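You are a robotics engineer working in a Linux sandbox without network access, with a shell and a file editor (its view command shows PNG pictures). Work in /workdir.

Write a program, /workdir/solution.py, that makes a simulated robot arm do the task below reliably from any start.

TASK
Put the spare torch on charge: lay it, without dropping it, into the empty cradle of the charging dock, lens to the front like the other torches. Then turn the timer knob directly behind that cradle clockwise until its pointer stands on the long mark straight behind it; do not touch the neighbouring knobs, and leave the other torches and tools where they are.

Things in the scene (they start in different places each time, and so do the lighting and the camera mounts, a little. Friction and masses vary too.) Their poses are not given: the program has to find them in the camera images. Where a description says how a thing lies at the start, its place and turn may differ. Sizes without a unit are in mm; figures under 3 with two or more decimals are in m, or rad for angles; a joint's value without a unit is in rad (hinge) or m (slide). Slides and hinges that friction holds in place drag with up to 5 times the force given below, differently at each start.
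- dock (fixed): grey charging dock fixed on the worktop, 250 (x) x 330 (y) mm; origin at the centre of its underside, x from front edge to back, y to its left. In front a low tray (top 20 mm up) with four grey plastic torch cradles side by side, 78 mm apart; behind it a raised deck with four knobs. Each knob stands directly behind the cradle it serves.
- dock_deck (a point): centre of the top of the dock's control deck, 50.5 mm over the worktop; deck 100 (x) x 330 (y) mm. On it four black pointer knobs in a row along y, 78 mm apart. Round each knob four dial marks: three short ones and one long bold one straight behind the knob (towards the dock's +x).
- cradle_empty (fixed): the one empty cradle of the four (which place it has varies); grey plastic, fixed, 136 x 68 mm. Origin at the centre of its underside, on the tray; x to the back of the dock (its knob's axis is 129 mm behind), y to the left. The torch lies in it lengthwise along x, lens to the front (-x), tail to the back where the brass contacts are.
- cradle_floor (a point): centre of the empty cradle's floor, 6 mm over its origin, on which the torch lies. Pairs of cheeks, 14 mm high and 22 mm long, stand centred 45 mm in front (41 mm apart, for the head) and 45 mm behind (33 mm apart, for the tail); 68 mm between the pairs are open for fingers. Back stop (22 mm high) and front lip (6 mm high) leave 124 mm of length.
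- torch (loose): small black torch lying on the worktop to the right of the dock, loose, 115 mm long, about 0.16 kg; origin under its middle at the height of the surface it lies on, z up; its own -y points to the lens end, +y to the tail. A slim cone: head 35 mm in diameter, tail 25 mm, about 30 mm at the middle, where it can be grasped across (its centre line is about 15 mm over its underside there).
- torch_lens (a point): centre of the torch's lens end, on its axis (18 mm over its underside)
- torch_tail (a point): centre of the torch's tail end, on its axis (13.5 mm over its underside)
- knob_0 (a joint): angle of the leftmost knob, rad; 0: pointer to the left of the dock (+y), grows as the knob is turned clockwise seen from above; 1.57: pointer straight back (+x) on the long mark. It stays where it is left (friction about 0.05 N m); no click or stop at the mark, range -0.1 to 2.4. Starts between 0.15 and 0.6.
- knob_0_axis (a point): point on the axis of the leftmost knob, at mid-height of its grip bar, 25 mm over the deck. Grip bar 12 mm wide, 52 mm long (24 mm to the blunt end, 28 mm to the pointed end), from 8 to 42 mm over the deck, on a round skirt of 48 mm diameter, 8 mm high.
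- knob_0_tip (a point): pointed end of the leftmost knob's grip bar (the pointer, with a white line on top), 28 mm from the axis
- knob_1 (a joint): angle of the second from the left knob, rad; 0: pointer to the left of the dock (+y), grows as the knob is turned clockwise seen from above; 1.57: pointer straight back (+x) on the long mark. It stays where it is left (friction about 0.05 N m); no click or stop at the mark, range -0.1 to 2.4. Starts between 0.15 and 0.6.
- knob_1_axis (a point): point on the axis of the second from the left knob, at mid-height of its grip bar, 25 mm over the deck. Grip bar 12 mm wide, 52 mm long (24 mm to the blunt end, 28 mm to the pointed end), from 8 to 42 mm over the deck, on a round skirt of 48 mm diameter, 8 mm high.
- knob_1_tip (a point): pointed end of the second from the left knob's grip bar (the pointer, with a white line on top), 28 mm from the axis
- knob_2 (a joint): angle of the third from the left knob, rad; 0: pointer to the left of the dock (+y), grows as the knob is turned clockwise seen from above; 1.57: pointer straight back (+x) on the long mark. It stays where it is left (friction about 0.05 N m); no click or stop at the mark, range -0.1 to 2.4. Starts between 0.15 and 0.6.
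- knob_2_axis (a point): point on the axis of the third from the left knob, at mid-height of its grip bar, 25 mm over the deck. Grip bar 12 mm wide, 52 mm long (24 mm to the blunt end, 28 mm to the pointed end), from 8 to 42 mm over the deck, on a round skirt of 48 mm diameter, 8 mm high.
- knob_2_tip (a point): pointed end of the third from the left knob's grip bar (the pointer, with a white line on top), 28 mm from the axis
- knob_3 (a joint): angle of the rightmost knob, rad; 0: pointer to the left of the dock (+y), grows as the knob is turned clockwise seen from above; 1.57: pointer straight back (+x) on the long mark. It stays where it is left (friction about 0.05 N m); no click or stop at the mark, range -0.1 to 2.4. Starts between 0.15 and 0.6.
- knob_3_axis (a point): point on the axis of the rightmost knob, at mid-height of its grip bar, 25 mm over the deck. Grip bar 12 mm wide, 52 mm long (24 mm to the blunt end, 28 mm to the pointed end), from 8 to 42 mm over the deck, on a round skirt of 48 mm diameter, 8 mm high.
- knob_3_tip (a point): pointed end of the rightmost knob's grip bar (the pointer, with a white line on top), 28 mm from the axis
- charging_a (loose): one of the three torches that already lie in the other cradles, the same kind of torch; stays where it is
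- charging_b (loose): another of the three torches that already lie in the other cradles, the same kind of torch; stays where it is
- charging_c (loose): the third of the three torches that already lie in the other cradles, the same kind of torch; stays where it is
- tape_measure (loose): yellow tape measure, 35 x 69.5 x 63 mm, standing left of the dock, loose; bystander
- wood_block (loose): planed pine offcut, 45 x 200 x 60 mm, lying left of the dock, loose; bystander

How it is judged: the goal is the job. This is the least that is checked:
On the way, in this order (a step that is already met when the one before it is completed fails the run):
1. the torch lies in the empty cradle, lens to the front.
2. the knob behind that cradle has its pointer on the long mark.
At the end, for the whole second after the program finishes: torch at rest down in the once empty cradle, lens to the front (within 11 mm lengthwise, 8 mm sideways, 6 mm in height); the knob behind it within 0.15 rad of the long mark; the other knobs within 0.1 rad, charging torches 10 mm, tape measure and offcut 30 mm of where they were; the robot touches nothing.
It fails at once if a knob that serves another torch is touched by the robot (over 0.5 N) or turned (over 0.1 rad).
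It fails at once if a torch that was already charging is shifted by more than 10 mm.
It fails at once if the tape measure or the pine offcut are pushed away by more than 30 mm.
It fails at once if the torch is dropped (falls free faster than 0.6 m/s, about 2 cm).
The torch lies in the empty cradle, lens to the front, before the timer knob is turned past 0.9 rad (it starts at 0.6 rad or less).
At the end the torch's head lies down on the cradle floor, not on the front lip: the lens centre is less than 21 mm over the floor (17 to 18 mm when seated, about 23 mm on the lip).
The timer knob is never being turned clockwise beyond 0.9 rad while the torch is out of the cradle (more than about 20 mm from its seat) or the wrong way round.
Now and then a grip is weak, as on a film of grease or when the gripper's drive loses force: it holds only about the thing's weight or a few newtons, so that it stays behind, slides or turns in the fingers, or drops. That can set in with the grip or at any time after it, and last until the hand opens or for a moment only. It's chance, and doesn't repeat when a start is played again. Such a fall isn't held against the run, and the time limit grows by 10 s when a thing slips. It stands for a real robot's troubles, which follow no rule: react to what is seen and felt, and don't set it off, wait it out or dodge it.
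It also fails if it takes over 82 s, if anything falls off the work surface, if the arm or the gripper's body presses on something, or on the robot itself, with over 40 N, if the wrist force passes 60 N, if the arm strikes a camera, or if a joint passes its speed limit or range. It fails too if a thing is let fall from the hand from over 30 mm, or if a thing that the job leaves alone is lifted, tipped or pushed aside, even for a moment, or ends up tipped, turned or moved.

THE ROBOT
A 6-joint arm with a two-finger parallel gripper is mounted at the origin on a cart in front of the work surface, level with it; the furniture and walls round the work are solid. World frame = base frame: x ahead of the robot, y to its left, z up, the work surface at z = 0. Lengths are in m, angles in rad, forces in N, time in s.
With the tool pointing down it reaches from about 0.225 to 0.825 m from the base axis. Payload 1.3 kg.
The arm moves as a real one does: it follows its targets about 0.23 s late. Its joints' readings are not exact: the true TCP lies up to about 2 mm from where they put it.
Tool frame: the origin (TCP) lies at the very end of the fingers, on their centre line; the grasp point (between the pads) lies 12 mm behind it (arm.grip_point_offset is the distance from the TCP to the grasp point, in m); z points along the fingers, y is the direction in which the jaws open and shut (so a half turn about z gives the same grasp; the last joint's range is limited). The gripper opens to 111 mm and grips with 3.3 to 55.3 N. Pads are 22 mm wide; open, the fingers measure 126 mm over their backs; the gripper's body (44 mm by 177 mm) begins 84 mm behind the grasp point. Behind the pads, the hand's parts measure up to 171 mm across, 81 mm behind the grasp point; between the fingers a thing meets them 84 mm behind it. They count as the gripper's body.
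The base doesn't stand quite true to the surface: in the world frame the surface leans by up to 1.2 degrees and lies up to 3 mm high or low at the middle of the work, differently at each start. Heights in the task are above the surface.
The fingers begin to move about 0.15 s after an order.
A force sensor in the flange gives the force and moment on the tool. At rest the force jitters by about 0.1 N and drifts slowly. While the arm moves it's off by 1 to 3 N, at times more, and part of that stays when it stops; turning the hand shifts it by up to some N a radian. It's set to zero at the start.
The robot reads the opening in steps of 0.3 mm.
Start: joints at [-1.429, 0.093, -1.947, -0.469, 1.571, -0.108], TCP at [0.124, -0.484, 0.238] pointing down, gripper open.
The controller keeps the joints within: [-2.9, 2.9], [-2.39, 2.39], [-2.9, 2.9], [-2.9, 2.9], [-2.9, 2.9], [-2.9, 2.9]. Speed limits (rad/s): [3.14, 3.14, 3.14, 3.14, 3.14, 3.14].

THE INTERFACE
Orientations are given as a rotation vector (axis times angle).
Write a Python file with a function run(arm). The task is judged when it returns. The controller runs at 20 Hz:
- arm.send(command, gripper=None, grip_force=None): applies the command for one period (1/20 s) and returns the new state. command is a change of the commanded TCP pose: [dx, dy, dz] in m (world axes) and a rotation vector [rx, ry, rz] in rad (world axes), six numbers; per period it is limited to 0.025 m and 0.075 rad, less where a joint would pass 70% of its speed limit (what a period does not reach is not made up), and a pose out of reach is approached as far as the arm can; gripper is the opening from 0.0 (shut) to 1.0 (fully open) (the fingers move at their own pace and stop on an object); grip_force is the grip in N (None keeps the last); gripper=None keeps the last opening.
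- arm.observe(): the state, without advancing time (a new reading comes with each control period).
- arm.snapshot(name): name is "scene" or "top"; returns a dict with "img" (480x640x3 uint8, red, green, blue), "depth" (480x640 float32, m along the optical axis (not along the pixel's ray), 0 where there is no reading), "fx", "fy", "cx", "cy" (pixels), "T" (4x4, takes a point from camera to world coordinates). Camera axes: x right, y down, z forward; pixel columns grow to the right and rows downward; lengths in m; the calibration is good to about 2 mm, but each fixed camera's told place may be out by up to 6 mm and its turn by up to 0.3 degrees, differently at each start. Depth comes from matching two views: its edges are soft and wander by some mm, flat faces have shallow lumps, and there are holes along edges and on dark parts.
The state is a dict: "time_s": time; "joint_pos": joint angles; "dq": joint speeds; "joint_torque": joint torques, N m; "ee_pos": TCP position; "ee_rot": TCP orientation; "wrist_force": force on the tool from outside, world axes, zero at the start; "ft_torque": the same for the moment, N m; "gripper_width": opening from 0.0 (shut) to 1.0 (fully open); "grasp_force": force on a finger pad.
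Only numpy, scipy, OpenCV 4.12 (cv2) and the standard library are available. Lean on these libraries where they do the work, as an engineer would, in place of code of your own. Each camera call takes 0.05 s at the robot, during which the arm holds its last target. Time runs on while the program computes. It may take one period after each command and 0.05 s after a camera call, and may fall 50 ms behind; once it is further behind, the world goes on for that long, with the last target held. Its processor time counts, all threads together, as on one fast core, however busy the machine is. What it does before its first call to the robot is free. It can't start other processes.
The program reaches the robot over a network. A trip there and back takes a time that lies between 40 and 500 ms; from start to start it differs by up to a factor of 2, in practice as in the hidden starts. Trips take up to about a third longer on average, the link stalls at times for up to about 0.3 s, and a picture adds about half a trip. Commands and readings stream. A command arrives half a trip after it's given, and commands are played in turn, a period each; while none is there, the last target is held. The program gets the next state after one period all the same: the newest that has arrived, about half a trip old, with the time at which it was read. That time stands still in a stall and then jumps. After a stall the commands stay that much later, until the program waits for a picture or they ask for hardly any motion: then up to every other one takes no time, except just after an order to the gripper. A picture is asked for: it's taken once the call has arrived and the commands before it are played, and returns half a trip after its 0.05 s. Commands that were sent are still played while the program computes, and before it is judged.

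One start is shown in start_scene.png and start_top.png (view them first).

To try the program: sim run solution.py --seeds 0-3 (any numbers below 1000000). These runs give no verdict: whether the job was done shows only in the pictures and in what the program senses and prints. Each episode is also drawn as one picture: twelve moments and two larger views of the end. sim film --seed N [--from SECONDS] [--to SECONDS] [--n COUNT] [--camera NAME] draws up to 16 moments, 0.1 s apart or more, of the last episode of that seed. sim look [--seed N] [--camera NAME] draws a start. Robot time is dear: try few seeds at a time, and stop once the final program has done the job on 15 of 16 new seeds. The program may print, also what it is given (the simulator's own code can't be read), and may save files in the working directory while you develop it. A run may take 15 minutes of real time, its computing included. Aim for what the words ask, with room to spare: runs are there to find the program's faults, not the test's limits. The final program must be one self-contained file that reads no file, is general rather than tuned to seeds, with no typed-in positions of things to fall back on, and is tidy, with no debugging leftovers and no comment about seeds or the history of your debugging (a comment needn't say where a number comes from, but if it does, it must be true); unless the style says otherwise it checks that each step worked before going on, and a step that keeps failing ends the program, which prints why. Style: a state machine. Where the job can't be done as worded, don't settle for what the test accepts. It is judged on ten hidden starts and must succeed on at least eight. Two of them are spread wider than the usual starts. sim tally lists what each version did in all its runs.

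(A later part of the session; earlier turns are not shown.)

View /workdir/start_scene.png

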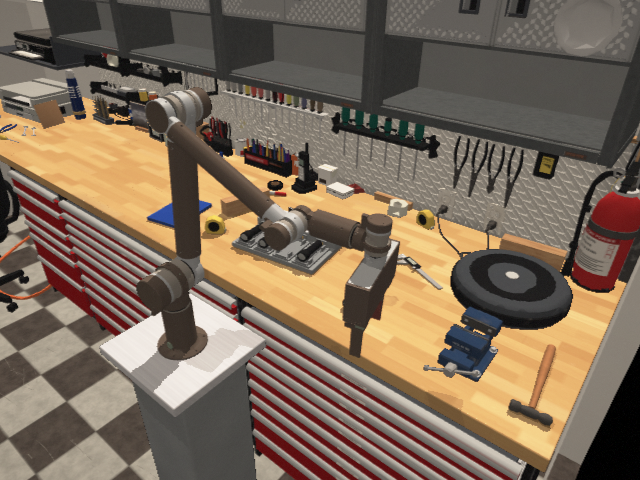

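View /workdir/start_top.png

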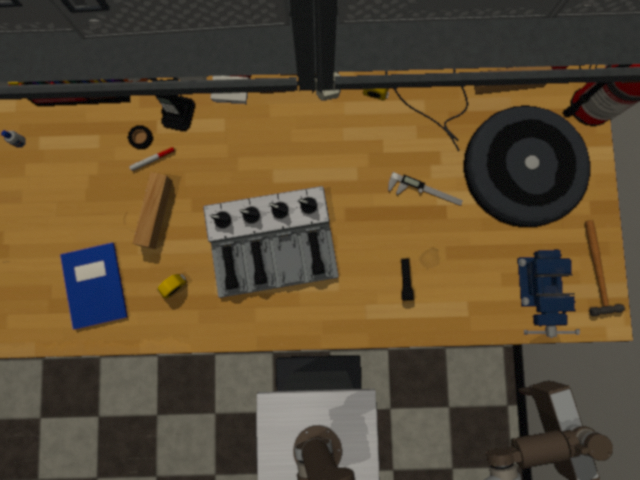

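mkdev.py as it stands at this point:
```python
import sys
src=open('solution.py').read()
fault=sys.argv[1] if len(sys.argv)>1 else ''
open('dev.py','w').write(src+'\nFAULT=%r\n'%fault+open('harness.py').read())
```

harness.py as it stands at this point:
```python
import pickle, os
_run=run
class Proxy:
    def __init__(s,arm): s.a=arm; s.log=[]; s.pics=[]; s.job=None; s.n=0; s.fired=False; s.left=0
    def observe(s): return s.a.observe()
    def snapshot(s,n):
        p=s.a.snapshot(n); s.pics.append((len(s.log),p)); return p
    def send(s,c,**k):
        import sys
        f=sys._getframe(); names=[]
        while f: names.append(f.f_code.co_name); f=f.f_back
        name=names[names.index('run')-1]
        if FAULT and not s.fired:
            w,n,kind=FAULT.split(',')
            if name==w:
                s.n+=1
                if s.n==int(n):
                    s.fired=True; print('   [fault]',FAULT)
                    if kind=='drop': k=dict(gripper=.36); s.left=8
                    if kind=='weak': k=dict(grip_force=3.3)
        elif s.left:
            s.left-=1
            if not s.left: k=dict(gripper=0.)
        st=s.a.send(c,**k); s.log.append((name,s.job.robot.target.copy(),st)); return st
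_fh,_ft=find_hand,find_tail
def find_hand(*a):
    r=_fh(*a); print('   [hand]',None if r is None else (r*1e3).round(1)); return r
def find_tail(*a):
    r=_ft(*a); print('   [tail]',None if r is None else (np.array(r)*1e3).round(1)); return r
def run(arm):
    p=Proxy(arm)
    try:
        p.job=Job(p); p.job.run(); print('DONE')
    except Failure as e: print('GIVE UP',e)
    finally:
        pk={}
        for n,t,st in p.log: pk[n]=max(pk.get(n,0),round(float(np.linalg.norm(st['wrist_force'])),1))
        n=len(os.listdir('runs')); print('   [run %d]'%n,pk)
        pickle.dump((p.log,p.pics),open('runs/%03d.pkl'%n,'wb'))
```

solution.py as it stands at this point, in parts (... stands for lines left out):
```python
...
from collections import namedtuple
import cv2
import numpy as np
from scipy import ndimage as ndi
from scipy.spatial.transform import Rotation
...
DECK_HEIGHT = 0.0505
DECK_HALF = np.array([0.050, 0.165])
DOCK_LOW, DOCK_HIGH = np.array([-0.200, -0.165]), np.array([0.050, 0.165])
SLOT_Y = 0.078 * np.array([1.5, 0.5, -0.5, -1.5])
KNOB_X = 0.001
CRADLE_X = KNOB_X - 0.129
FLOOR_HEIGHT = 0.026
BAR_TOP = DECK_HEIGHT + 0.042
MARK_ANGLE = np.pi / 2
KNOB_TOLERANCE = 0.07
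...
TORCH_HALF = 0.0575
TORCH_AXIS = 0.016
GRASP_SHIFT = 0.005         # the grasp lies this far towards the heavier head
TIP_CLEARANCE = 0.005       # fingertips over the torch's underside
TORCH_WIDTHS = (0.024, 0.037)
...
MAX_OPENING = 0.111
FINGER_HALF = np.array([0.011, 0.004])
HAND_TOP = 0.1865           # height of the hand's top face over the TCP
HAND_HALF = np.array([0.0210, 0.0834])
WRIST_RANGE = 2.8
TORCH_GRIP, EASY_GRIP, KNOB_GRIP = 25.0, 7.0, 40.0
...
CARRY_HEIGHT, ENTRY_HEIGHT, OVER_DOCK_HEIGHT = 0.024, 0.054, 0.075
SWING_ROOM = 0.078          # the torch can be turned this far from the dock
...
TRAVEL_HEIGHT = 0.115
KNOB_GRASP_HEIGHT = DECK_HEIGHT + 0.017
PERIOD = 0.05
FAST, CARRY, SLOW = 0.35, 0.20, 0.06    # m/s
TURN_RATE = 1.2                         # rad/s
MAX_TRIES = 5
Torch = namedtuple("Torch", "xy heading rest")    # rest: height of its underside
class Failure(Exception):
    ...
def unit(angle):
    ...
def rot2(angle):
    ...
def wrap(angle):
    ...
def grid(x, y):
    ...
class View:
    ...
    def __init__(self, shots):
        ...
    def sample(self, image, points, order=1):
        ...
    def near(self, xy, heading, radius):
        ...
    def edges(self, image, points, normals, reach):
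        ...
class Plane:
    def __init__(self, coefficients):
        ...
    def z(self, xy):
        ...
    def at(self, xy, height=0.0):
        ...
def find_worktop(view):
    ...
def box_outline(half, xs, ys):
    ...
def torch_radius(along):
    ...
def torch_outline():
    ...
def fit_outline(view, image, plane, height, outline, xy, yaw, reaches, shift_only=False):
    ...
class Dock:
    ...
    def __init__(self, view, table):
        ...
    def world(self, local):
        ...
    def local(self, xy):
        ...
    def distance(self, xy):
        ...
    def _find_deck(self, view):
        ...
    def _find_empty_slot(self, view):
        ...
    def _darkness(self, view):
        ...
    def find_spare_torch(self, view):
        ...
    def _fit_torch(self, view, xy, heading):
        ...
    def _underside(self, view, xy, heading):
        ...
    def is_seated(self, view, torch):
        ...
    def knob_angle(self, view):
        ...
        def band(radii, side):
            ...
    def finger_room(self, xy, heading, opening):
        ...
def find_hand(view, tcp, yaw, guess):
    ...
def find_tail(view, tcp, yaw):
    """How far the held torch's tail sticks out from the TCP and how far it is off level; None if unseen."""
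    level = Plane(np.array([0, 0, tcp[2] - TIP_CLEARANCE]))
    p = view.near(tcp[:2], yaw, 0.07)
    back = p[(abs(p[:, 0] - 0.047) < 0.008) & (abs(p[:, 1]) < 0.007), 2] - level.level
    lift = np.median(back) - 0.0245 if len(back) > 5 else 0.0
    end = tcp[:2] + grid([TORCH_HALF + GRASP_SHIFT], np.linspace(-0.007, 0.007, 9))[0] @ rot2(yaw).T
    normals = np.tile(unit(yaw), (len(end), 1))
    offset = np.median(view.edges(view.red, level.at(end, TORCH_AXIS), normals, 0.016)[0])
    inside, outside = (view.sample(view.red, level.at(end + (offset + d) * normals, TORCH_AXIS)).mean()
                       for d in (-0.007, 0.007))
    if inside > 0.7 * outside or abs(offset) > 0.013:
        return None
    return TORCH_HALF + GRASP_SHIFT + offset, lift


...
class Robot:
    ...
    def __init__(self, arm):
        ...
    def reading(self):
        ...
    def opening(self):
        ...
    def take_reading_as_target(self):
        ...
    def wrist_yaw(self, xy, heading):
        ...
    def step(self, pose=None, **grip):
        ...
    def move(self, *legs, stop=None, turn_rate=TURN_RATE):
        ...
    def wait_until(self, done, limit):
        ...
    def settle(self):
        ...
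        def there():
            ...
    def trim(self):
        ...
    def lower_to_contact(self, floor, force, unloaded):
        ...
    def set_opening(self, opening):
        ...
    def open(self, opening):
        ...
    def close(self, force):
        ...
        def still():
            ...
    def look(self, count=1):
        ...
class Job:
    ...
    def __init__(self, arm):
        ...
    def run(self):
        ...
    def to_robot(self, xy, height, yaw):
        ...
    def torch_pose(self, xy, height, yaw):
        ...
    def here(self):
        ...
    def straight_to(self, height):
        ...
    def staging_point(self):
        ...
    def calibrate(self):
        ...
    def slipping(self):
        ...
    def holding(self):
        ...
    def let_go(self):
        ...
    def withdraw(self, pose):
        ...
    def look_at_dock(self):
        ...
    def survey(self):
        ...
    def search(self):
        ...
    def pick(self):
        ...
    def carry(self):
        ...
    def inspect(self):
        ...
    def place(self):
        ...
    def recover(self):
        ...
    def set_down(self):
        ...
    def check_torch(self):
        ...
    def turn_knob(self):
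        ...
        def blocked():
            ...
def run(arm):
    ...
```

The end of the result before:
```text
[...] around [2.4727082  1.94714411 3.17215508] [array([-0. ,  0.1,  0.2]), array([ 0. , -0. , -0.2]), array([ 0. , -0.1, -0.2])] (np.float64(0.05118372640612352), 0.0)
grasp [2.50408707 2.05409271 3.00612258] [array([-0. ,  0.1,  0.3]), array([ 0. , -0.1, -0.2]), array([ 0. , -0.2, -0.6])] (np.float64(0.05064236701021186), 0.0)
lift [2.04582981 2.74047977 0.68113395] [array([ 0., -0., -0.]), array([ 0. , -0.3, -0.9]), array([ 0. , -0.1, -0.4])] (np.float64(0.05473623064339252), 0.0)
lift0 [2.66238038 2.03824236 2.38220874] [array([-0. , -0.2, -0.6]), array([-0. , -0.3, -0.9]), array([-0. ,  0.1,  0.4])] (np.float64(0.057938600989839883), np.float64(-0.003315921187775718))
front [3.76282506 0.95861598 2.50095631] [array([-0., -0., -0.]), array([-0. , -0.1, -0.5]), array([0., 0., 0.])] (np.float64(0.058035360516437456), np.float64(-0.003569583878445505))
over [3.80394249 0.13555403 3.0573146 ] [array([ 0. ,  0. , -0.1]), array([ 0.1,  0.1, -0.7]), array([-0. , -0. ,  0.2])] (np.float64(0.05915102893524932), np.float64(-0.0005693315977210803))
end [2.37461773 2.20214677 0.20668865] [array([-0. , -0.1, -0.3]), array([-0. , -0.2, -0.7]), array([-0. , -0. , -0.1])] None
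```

```bash
cd /workdir; sed -i 's/np.median(back) - 0.0245/np.median(back) - 0.023/' solution.py; python3 mkdev.py; sim run dev.py --seeds 0-1
```

```text
seed 0: ran (32.2 s, 0.14 s of it while the program computed)
  peaks (forces smoothed over 0.04 s; joint_speed as a share of its limit): {'wrist_N': 7.66, 'joint_speed': 0.43}
  printed:
      0.0 s  survey
      0.4 s  pick
       [hand] [3.1 1.5 1.8]
      6.3 s  carry
      9.8 s  inspect
       [hand] [4.  1.  2.2]
       [tail] [62.5 -0.2]
     10.8 s  place
    touched down at -0.2 mm from the expected height
     15.8 s  check_torch
    torch +4.6 mm along, +0.2 mm across, -0.2 mm over its seat, turned +0.00 rad
    knob 2 at 0.20 rad
     18.8 s  turn_knob
     27.3 s  check_torch
    torch +4.6 mm along, +0.2 mm across, -0.9 mm over its seat, turned +0.00 rad
    knob 2 at 1.61 rad
    DONE
       [run 0] {'survey': 0.5, 'pick': 4.2, 'carry': 6.1, 'inspect': 6.7, 'place': 11.0, 'check_torch': 7.4, 'turn_knob': 10.0}
seed 1: ran (33.43 s, 0.12 s of it while the program computed)
  peaks (forces smoothed over 0.04 s; joint_speed as a share of its limit): {'wrist_N': 8.05, 'joint_speed': 0.53}
  printed:
      0.0 s  survey
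      0.5 s  pick
       [hand] [-3.4  7.  -3.4]
      7.8 s  carry
     11.8 s  inspect
       [hand] [-4.   6.5 -1.1]
       [tail] [62.5 -1.8]
     12.7 s  place
    touched down at -0.2 mm from the expected height
     17.9 s  check_torch
    torch +3.5 mm along, +2.8 mm across, -1.0 mm over its seat, turned +0.01 rad
    knob 0 at 0.47 rad
     20.9 s  turn_knob
     28.7 s  check_torch
    torch +3.8 mm along, +2.7 mm across, -0.9 mm over its seat, turned +0.01 rad
    knob 0 at 1.61 rad
    DONE
       [run 1] {'survey': 0.4, 'pick': 6.1, 'carry': 5.2, 'inspect': 6.6, 'place': 8.5, 'check_torch': 6.2, 'turn_knob': 10.7}
seed 0 drawn, picture: /workdir/pics/film_13_0.png
seed 1 drawn, picture: /workdir/pics/film_13_1.png
2 run
```

View /workdir/pics/film_13_0.png

```bash
cd /workdir; cat > fin.py <<'E'
import pickle,sys,numpy as np,cv2
from solution import *
ims=[]
for n in sys.argv[1:]:
    log,pics=pickle.load(open('runs/%03d.pkl'%int(n),'rb'))
    v=View([p for _,p in pics[:2]]); T=find_worktop(v); D=Dock(v,T)
    v=View([p for _,p in pics[-2:]])
    G=grid(np.arange(60,-210,-.6)/1e3,np.arange(175,-175,-.6)/1e3)
    h=np.where(G[...,0]>-.05,.0505,.042)
    im=np.dstack([v.sample(c,T.at(D.world(G),h),order=3) for c in(v.blue,v.green,v.red)]); im=(np.clip(im/np.percentile(im,99),0,1)**.7*255).astype(np.uint8)
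    cv2.putText(im,n,(5,20),0,.7,(0,0,255),2); ims.append(im)
while len(ims)%3: ims.append(ims[0]*0)
cv2.imwrite('v.png',np.vstack([np.hstack(ims[i:i+3]) for i in range(0,len(ims),3)]))
E
python3 fin.py 0 1; cat > lg.py <<'E'
import pickle,sys,numpy as np
from scipy.spatial.transform import Rotation as R
log,_=pickle.load(open('runs/%03d.pkl'%int(sys.argv[1]),'rb'))
np.set_printoptions(suppress=True,linewidth=200)
for n,t,s in log[::int(sys.argv[4]) if len(sys.argv)>4 else 2]:
    if float(sys.argv[2])<s['time_s']<float(sys.argv[3]):
        x=R.from_rotvec(s['ee_rot']).apply([1,0,0])
        print('%.2f'%s['time_s'],n,(t[:3]*1e3).round(1),((s['ee_pos']-t[:3])*1e3).round(1),'%.3f %.3f'%(t[3],np.arctan2(x[1],x[0])),s['wrist_force'].round(1),'%.2f'%s['ft_torque'][2],'%.1f %.1f'%(s['gripper_width']*111,s['grasp_force']))
E
python3 lg.py 0 12 17; python3 lg.py 0 22 28
```

View /workdir/v.png

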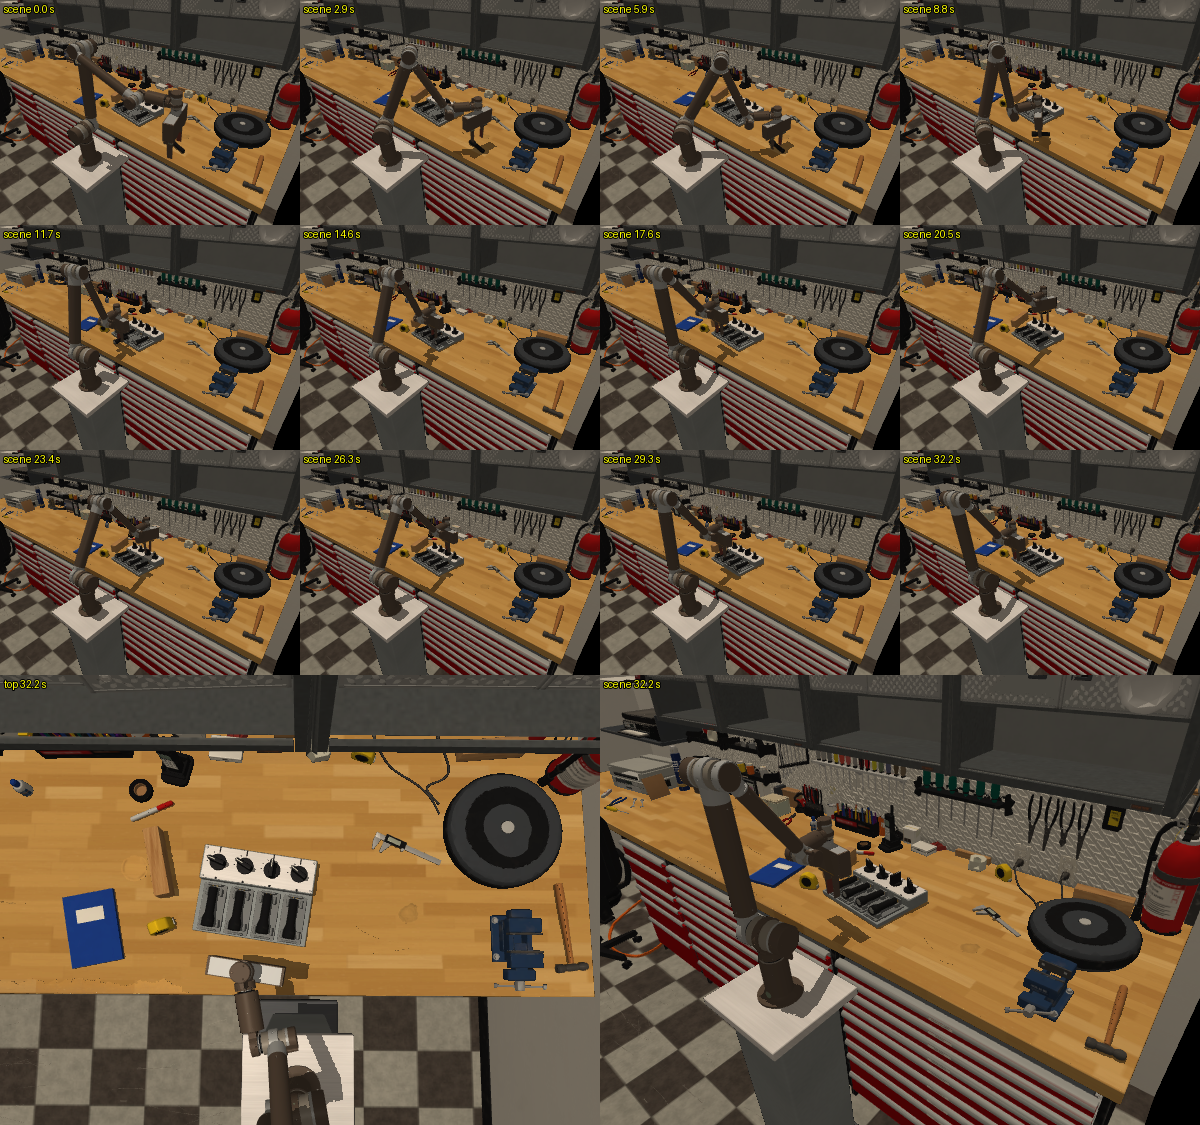

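```text
12.09 place [481.6  96.5  64.9] [-45.6   9.3   1.3] -0.150 -0.144 [-4.5 -1.7 -2.3] 0.05 30.8 25.0
12.18 place [483.7  96.2  64.9] [-33.1   7.6   1.3] -0.150 -0.144 [-5.  -2.  -3.2] 0.05 30.8 25.0
12.29 place [483.8  96.2  64.9] [-16.8   5.    1.3] -0.150 -0.144 [-4.8 -1.5 -2.5] 0.03 30.8 25.0
12.40 place [483.8  96.2  64.9] [-7.7  3.4  1.1] -0.150 -0.145 [-5.8 -1.7 -2.8] 0.05 30.8 25.0
12.50 place [483.8  96.2  64.9] [-3.7  2.2  0.5] -0.150 -0.146 [-4.4 -1.4 -2.1] 0.03 30.8 25.0
12.60 place [483.8  96.2  64.9] [-1.8  1.4  0.2] -0.150 -0.147 [-4.6 -1.4 -2. ] 0.04 30.8 25.0
12.69 place [483.8  96.2  64.9] [-0.9  0.9  0. ] -0.150 -0.148 [-5.2 -1.7 -2.3] 0.04 30.8 25.0
12.80 place [483.8  96.2  64.9] [-0.4  0.6 -0.1] -0.150 -0.148 [-4.9 -1.2 -2.2] 0.04 30.8 25.0
12.89 place [483.8  96.2  64.9] [-0.1  0.4 -0.1] -0.150 -0.149 [-5.  -1.6 -2.1] 0.02 30.8 25.0
12.99 place [483.8  96.2  64.7] [0.  0.3 0.1] -0.150 -0.149 [-4.8 -1.8 -1.9] 0.04 30.8 25.0
13.10 place [483.8  96.2  63.6] [0.1 0.3 1.2] -0.150 -0.149 [-4.8 -1.6 -2.3] 0.04 30.8 25.0
13.20 place [483.8  96.2  61.2] [0.1 0.3 3.5] -0.150 -0.149 [-4.8 -1.7 -1.8] 0.02 30.8 25.0
13.29 place [483.8  96.2  57.9] [-0.   0.3  6.3] -0.150 -0.149 [-5.1 -2.1 -2.2] 0.01 30.8 25.0
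13.40 place [483.8  96.2  54.4] [-0.1  0.3  8.2] -0.150 -0.149 [-5.9 -1.8 -2.2] 0.05 30.8 25.0
13.50 place [483.8  96.2  50.9] [ 1.3  0.4 10.4] -0.150 -0.149 [-5.7 -1.4 -1.8] 0.05 30.8 25.0
13.58 place [483.8  96.2  47.6] [ 2.2  0.5 11.8] -0.150 -0.149 [-5.2 -2.  -2. ] 0.05 30.8 25.0
13.69 place [483.8  96.2  45.2] [ 3.   0.5 11.3] -0.150 -0.149 [-4.7 -1.7 -1.6] 0.03 30.8 25.0
13.78 place [483.8  96.2  44.1] [1.8 0.4 8.5] -0.150 -0.149 [-5.  -1.7 -1.8] 0.04 30.8 25.0
13.90 place [483.8  96.2  43.9] [1.1 0.4 4.7] -0.150 -0.149 [-5.7 -1.5 -1.6] 0.04 30.8 25.0
14.00 place [483.8  96.2  43.9] [0.6 0.3 2.3] -0.150 -0.149 [-5.4 -1.2 -1.6] 0.06 30.8 25.0
14.10 place [483.8  96.2  43.3] [0.4 0.3 1.7] -0.150 -0.149 [-5.5 -1.4 -1.6] 0.04 30.8 25.0
14.20 place [483.8  96.2  42.3] [0.4 0.3 2.1] -0.150 -0.149 [-5.2 -1.5 -1.9] 0.04 30.8 25.0
14.29 place [483.8  96.2  41.3] [0.4 0.3 2.7] -0.150 -0.149 [-5.3 -1.4 -1.9] 0.04 30.8 25.0
14.40 place [483.8  96.2  40.5] [0.3 0.3 2.7] -0.150 -0.149 [-5.  -2.2 -2. ] 0.04 30.8 25.0
14.49 place [483.8  96.2  39.7] [0.2 0.3 2.7] -0.150 -0.149 [-5.1 -1.9 -1.8] 0.04 30.8 25.0
14.60 place [483.8  96.2  38.9] [0.2 0.3 2.5] -0.150 -0.149 [-5.2 -1.9 -2. ] 0.04 30.8 25.0
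14.69 place [483.8  96.2  37.9] [0.2 0.3 2.7] -0.150 -0.149 [-5.1 -1.9 -2.3] 0.04 30.8 25.0
14.79 place [483.8  96.2  37.1] [0.2 0.3 2.6] -0.150 -0.149 [-5.1 -2.  -2.2] 0.05 30.8 25.0
14.89 place [483.8  96.2  36.3] [0.2 0.3 2.6] -0.150 -0.149 [-5.  -2.2 -1.9] 0.04 30.8 25.0
14.97 place [483.8  96.2  35.4] [0.2 0.3 2.8] -0.150 -0.149 [-5.1 -1.8 -2.2] 0.03 30.8 25.0
15.09 place [483.8  96.2  34.7] [0.2 0.3 2.5] -0.150 -0.149 [-5.5 -1.8 -1.6] 0.04 30.8 25.0
15.18 place [483.8  96.2  33.7] [0.4 0.3 3. ] -0.150 -0.149 [-5.9 -2.  -0.2] 0.04 30.8 24.9
15.30 place [483.8  96.2  33.2] [1.3 0.4 3.5] -0.150 -0.149 [-6.1 -2.4  2.2] 0.05 30.8 24.9
15.39 place [483.8  96.2  36.2] [2.1 0.5 0.5] -0.150 -0.149 [-6.9 -2.6  4.9] 0.04 30.8 24.9
15.49 place [483.8  96.2  36.2] [2.7 0.6 0.5] -0.150 -0.149 [-7.8 -2.4  7.4] 0.05 30.8 24.9
15.59 place [483.8  96.2  36.2] [2.9 0.6 0.5] -0.150 -0.149 [-7.5 -2.5  7.2] 0.03 30.8 24.9
15.69 place [483.8  96.2  36.2] [ 0.9  0.4 -1.5] -0.150 -0.149 [-4.4 -1.9 -1.7] 0.03 35.3 0.0
15.79 place [483.8  96.2  36.2] [ 0.6  0.2 -1.4] -0.150 -0.149 [-4.1 -1.3  0.1] 0.03 44.5 0.0
15.90 check_torch [483.8  96.2  36.2] [-0.3  0.3 -2.1] -0.150 -0.149 [-5.2 -1.7 -0.1] 0.04 45.7 0.0
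16.00 check_torch [483.8  96.2  37.1] [-1.   0.2 -3.6] -0.150 -0.149 [-5.4 -1.5 -0.5] 0.04 46.1 0.0
16.09 check_torch [483.8  96.2  40.1] [-0.7  0.3 -6.4] -0.150 -0.149 [-5.  -1.4  0. ] 0.05 46.1 0.0
16.18 check_torch [483.8  96.2  45.2] [ -1.1   0.2 -11.4] -0.150 -0.149 [-5.3 -1.7 -0.4] 0.03 46.1 0.0
16.29 check_torch [483.8  96.2  51.2] [ -1.3   0.2 -15.2] -0.150 -0.149 [-5.3 -2.  -0.3] 0.03 46.1 0.0
16.39 check_torch [483.8  96.2  57.3] [ -1.8   0.2 -18.2] -0.150 -0.149 [-5.7 -2.3 -0.4] 0.05 46.1 0.0
16.50 check_torch [483.8  96.2  65.4] [ -2.5   0.2 -21.6] -0.150 -0.149 [-4.8 -1.5 -0.9] 0.02 46.1 0.0
16.58 check_torch [483.8  96.2  78.4] [ -1.6   0.2 -29.4] -0.150 -0.149 [-5.3 -1.9 -0.7] 0.05 46.1 0.0
16.70 check_torch [483.6  96.3  96.2] [ -0.7   0.2 -39.4] -0.150 -0.149 [-5.8 -1.4 -0.8] 0.05 46.1 0.0
16.77 check_torch [480.   96.8 113.7] [  3.1  -0.3 -50.6] -0.150 -0.149 [-5.3 -1.8 -0.9] 0.04 46.1 0.0
16.90 check_torch [465.8  98.9 124.5] [ 17.3  -2.4 -46.3] -0.150 -0.149 [-3.8 -2.  -0.8] 0.04 46.1 0.0
16.98 check_torch [439.1 103.  127.3] [ 43.7  -6.5 -37.3] -0.150 -0.149 [-5.4 -1.9 -0.4] 0.04 46.1 0.0
22.10 turn_knob [615.9  76.3  81.7] [ 1.3  0.3 19.5] 1.221 1.222 [-4.5 -8.3  0.6] 0.08 35.9 0.0
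22.15 turn_knob [615.9  76.3  76.8] [ 1.   0.3 21.3] 1.221 1.222 [-4.4 -7.7 -0.5] 0.07 35.9 0.0
22.15 turn_knob [615.9  76.3  74. ] [ 1.   0.3 24.1] 1.221 1.222 [-4.4 -7.7 -0.5] 0.07 35.9 0.0
22.39 turn_knob [615.9  76.3  73.1] [ 0.1  0.2 10.6] 1.221 1.222 [-4.7 -7.3 -0.5] 0.08 35.9 0.0
22.50 turn_knob [615.9  76.3  73.1] [0.2 0.2 7.8] 1.221 1.222 [-4.4 -7.7  0. ] 0.10 35.9 0.0
22.60 turn_knob [615.9  76.3  73.1] [0.5 0.3 5.9] 1.221 1.222 [-4.9 -7.8  0.3] 0.08 35.9 0.0
22.70 turn_knob [615.9  76.3  73.1] [0.2 0.2 3.1] 1.221 1.222 [-4.3 -7.8 -0.5] 0.09 35.9 0.0
22.79 turn_knob [615.9  76.3  73.1] [0.1 0.2 1.5] 1.221 1.222 [-4.1 -7.6 -0.4] 0.08 35.9 0.0
22.90 turn_knob [615.9  76.3  73.1] [0.2 0.2 0.6] 1.221 1.222 [-4.3 -7.3  0. ] 0.08 35.9 0.0
22.99 turn_knob [615.9  76.3  73.1] [0.2 0.2 0.3] 1.221 1.222 [-4.4 -7.6  0.1] 0.08 35.9 0.0
23.09 turn_knob [615.9  76.3  73.1] [0.2 0.2 0.2] 1.221 1.222 [-4.3 -7.9  0.2] 0.09 35.9 0.0
23.21 turn_knob [615.9  76.3  73.1] [0.2 0.2 0. ] 1.221 1.222 [-4.4 -7.8  0.1] 0.08 35.9 0.0
23.31 turn_knob [615.9  76.3  73.1] [0.2 0.2 0. ] 1.221 1.222 [-4.5 -7.6  0.1] 0.07 35.9 0.0
23.39 turn_knob [615.9  76.3  73.1] [ 0.2  0.2 -0. ] 1.221 1.222 [-4.6 -7.7 -0.1] 0.09 34.3 0.0
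23.50 turn_knob [615.9  76.3  73.1] [ 0.2  0.2 -0. ] 1.221 1.222 [-4.4 -7.7  0.1] 0.08 20.0 0.0
23.59 turn_knob [615.9  76.3  73.1] [ 0.6 -0.   0. ] 1.221 1.223 [-0.6 -8.5 -0.6] 0.19 11.8 39.8
23.71 turn_knob [615.9  76.3  73.1] [ 0.7 -0.   0.1] 1.221 1.223 [-2.7 -8.6 -1.1] 0.19 11.8 39.8
23.80 turn_knob [615.9  76.3  73.1] [ 0.7 -0.   0.1] 1.221 1.223 [-2.2 -8.5 -1. ] 0.20 11.8 39.8
23.90 turn_knob [615.9  76.3  73.1] [ 0.7 -0.   0.1] 1.217 1.222 [-1.9 -8.4 -1.4] 0.21 11.8 39.8
24.01 turn_knob [615.9  76.3  73.1] [ 0.6 -0.   0. ] 1.192 1.222 [-2.4 -8.5 -1.1] 0.22 11.8 39.8
24.06 turn_knob [615.9  76.3  73.1] [ 0.6 -0.   0.1] 1.137 1.222 [-2.1 -8.4 -1.5] 0.22 11.8 39.8
24.06 turn_knob [615.9  76.3  73.1] [ 0.6 -0.   0.1] 1.061 1.222 [-2.1 -8.4 -1.5] 0.22 11.8 39.8
24.30 turn_knob [616.   76.3  73.1] [ 0.5 -0.   0. ] 0.981 1.188 [-1.9 -8.4 -1.2] 0.22 11.8 39.8
24.41 turn_knob [616.   76.3  73.1] [ 0.5 -0.   0.1] 0.901 1.161 [-1.9 -8.1 -0.7] 0.22 11.8 39.8
24.50 turn_knob [616.1  76.3  73.1] [ 0.4 -0.   0. ] 0.821 1.140 [-2.3 -8.  -1.2] 0.22 11.8 39.8
24.61 turn_knob [616.1  76.3  73.1] [0.4 0.  0.1] 0.741 1.093 [-1.3 -7.1 -0.5] 0.22 11.8 39.8
24.70 turn_knob [616.1  76.3  73.1] [0.3 0.  0. ] 0.661 1.036 [-2.9 -7.1 -1.2] 0.23 11.8 39.8
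24.78 turn_knob [616.2  76.3  73.1] [0.3 0.  0. ] 0.581 0.976 [-3.1 -6.6 -0.6] 0.21 11.8 39.8
24.90 turn_knob [616.2  76.3  73.1] [0.2 0.  0.1] 0.501 0.888 [-3.  -6.6 -0.7] 0.23 11.8 39.8
25.00 turn_knob [616.3  76.3  73.1] [0.2 0.1 0. ] 0.421 0.809 [-2.9 -6.9 -0.9] 0.22 11.8 39.9
25.11 turn_knob [616.3  76.3  73.1] [0.1 0.1 0. ] 0.341 0.723 [-2.8 -5.9 -1.2] 0.21 11.8 39.9
25.19 turn_knob [616.3  76.3  73.1] [0.1 0.1 0. ] 0.261 0.657 [-3.2 -6.1 -0.9] 0.21 11.8 39.9
25.31 turn_knob [616.4  76.3  73.1] [0.  0.1 0.1] 0.181 0.563 [-3.3 -5.1  0.2] 0.21 11.8 39.9
25.39 turn_knob [616.4  76.3  73.1] [-0.   0.1  0. ] 0.101 0.497 [-3.  -5.3 -0.2] 0.19 11.8 39.9
25.49 turn_knob [616.5  76.3  73.1] [-0.1  0.2  0. ] 0.021 0.417 [-2.8 -4.3  0.4] 0.22 11.8 39.9
25.60 turn_knob [616.5  76.3  73.1] [-0.1  0.2  0. ] -0.055 0.330 [-2.8 -5.  -0.5] 0.21 11.8 39.9
25.70 turn_knob [616.5  76.3  73.1] [-0.2  0.2  0. ] -0.114 0.250 [-4.  -4.4  0.7] 0.20 11.8 39.9
25.78 turn_knob [616.5  76.3  73.1] [-0.2  0.2  0. ] -0.143 0.183 [-3.4 -3.1  0.3] 0.20 11.8 39.9
25.91 turn_knob [616.5  76.3  73.1] [-0.2  0.2  0. ] -0.149 0.084 [-2.8 -3.   0.2] 0.18 11.8 39.9
26.00 turn_knob [616.5  76.3  73.1] [-0.2  0.3  0. ] -0.150 0.013 [-3.3 -2.7  0.6] 0.18 11.8 39.9
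26.11 turn_knob [616.5  76.3  73.1] [-0.2  0.3  0. ] -0.150 -0.058 [-2.3 -3.1  0.4] 0.17 11.8 39.8
26.21 turn_knob [616.5  76.3  73.1] [-0.2  0.3  0. ] -0.150 -0.103 [-3.  -3.  -0.7] 0.17 11.8 39.8
26.31 turn_knob [616.5  76.3  73.1] [-0.2  0.3  0. ] -0.150 -0.128 [-2.5 -2.5 -0.7] 0.16 11.8 39.8
26.40 turn_knob [616.5  76.3  73.1] [-0.2  0.3  0.1] -0.150 -0.140 [-2.6 -2.6 -0.3] 0.16 11.8 39.8
26.51 turn_knob [616.5  76.3  73.1] [-0.2  0.3  0. ] -0.150 -0.146 [-2.4 -2.5 -0.2] 0.18 11.8 39.8
26.60 turn_knob [616.5  76.3  73.1] [-0.2  0.3  0. ] -0.150 -0.148 [-3.6 -2.8  1.2] 0.17 11.8 39.8
26.71 turn_knob [616.5  76.3  73.1] [-0.2  0.3  0. ] -0.150 -0.149 [-3.9 -2.6  1.9] 0.16 11.8 39.8
26.79 turn_knob [616.5  76.3  73.1] [-0.2  0.3 -0. ] -0.150 -0.149 [-4.2 -2.5  2.3] 0.17 11.8 39.8
26.91 turn_knob [616.5  76.3  73.1] [-0.2  0.3 -0. ] -0.150 -0.149 [-4.4 -2.5  2.9] 0.18 11.8 39.9
26.92 turn_knob [616.5  76.3  73.1] [-0.2  0.3  0. ] -0.150 -0.149 [-4.2 -2.5  2.2] 0.19 11.8 24.9
26.92 turn_knob [616.5  76.3  73.1] [-0.2  0.3  0. ] -0.150 -0.149 [-4.2 -2.5  2.2] 0.19 11.8 24.9
27.19 turn_knob [616.5  76.3  73.1] [-1.8 -0.5 -2.6] -0.150 -0.162 [-5.7 -1.9  0.3] 0.04 26.4 0.0
27.30 check_torch [616.5  76.3  73.1] [-2.1 -0.4 -2.9] -0.150 -0.162 [-4.6 -1.9 -1.5] 0.02 31.4 0.0
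27.39 check_torch [616.5  76.3  73.4] [-1.4 -0.4 -2.4] -0.150 -0.162 [-4.6 -1.8 -0. ] 0.03 31.8 0.0
27.50 check_torch [616.5  76.3  75.3] [-1.8 -0.5 -4.7] -0.150 -0.162 [-4.8 -1.4  0.2] 0.04 32.1 0.0
27.60 check_torch [616.5  76.3  79.4] [-1.6 -0.3 -8.8] -0.150 -0.162 [-5.2 -1.5 -0. ] 0.04 32.1 0.0
27.70 check_torch [616.5  76.3  85.1] [ -1.3  -0.3 -14.1] -0.150 -0.162 [-5.2 -1.8 -0.1] 0.03 32.1 0.0
27.80 check_torch [616.5  76.3  91.1] [ -1.   -0.4 -19.9] -0.150 -0.158 [-5.4 -1.9 -0. ] 0.05 32.1 0.0
27.90 check_torch [616.5  76.3  97.8] [ -1.3  -0.2 -26.7] -0.150 -0.155 [-5.4 -1.8 -0.2] 0.04 32.1 0.0
```

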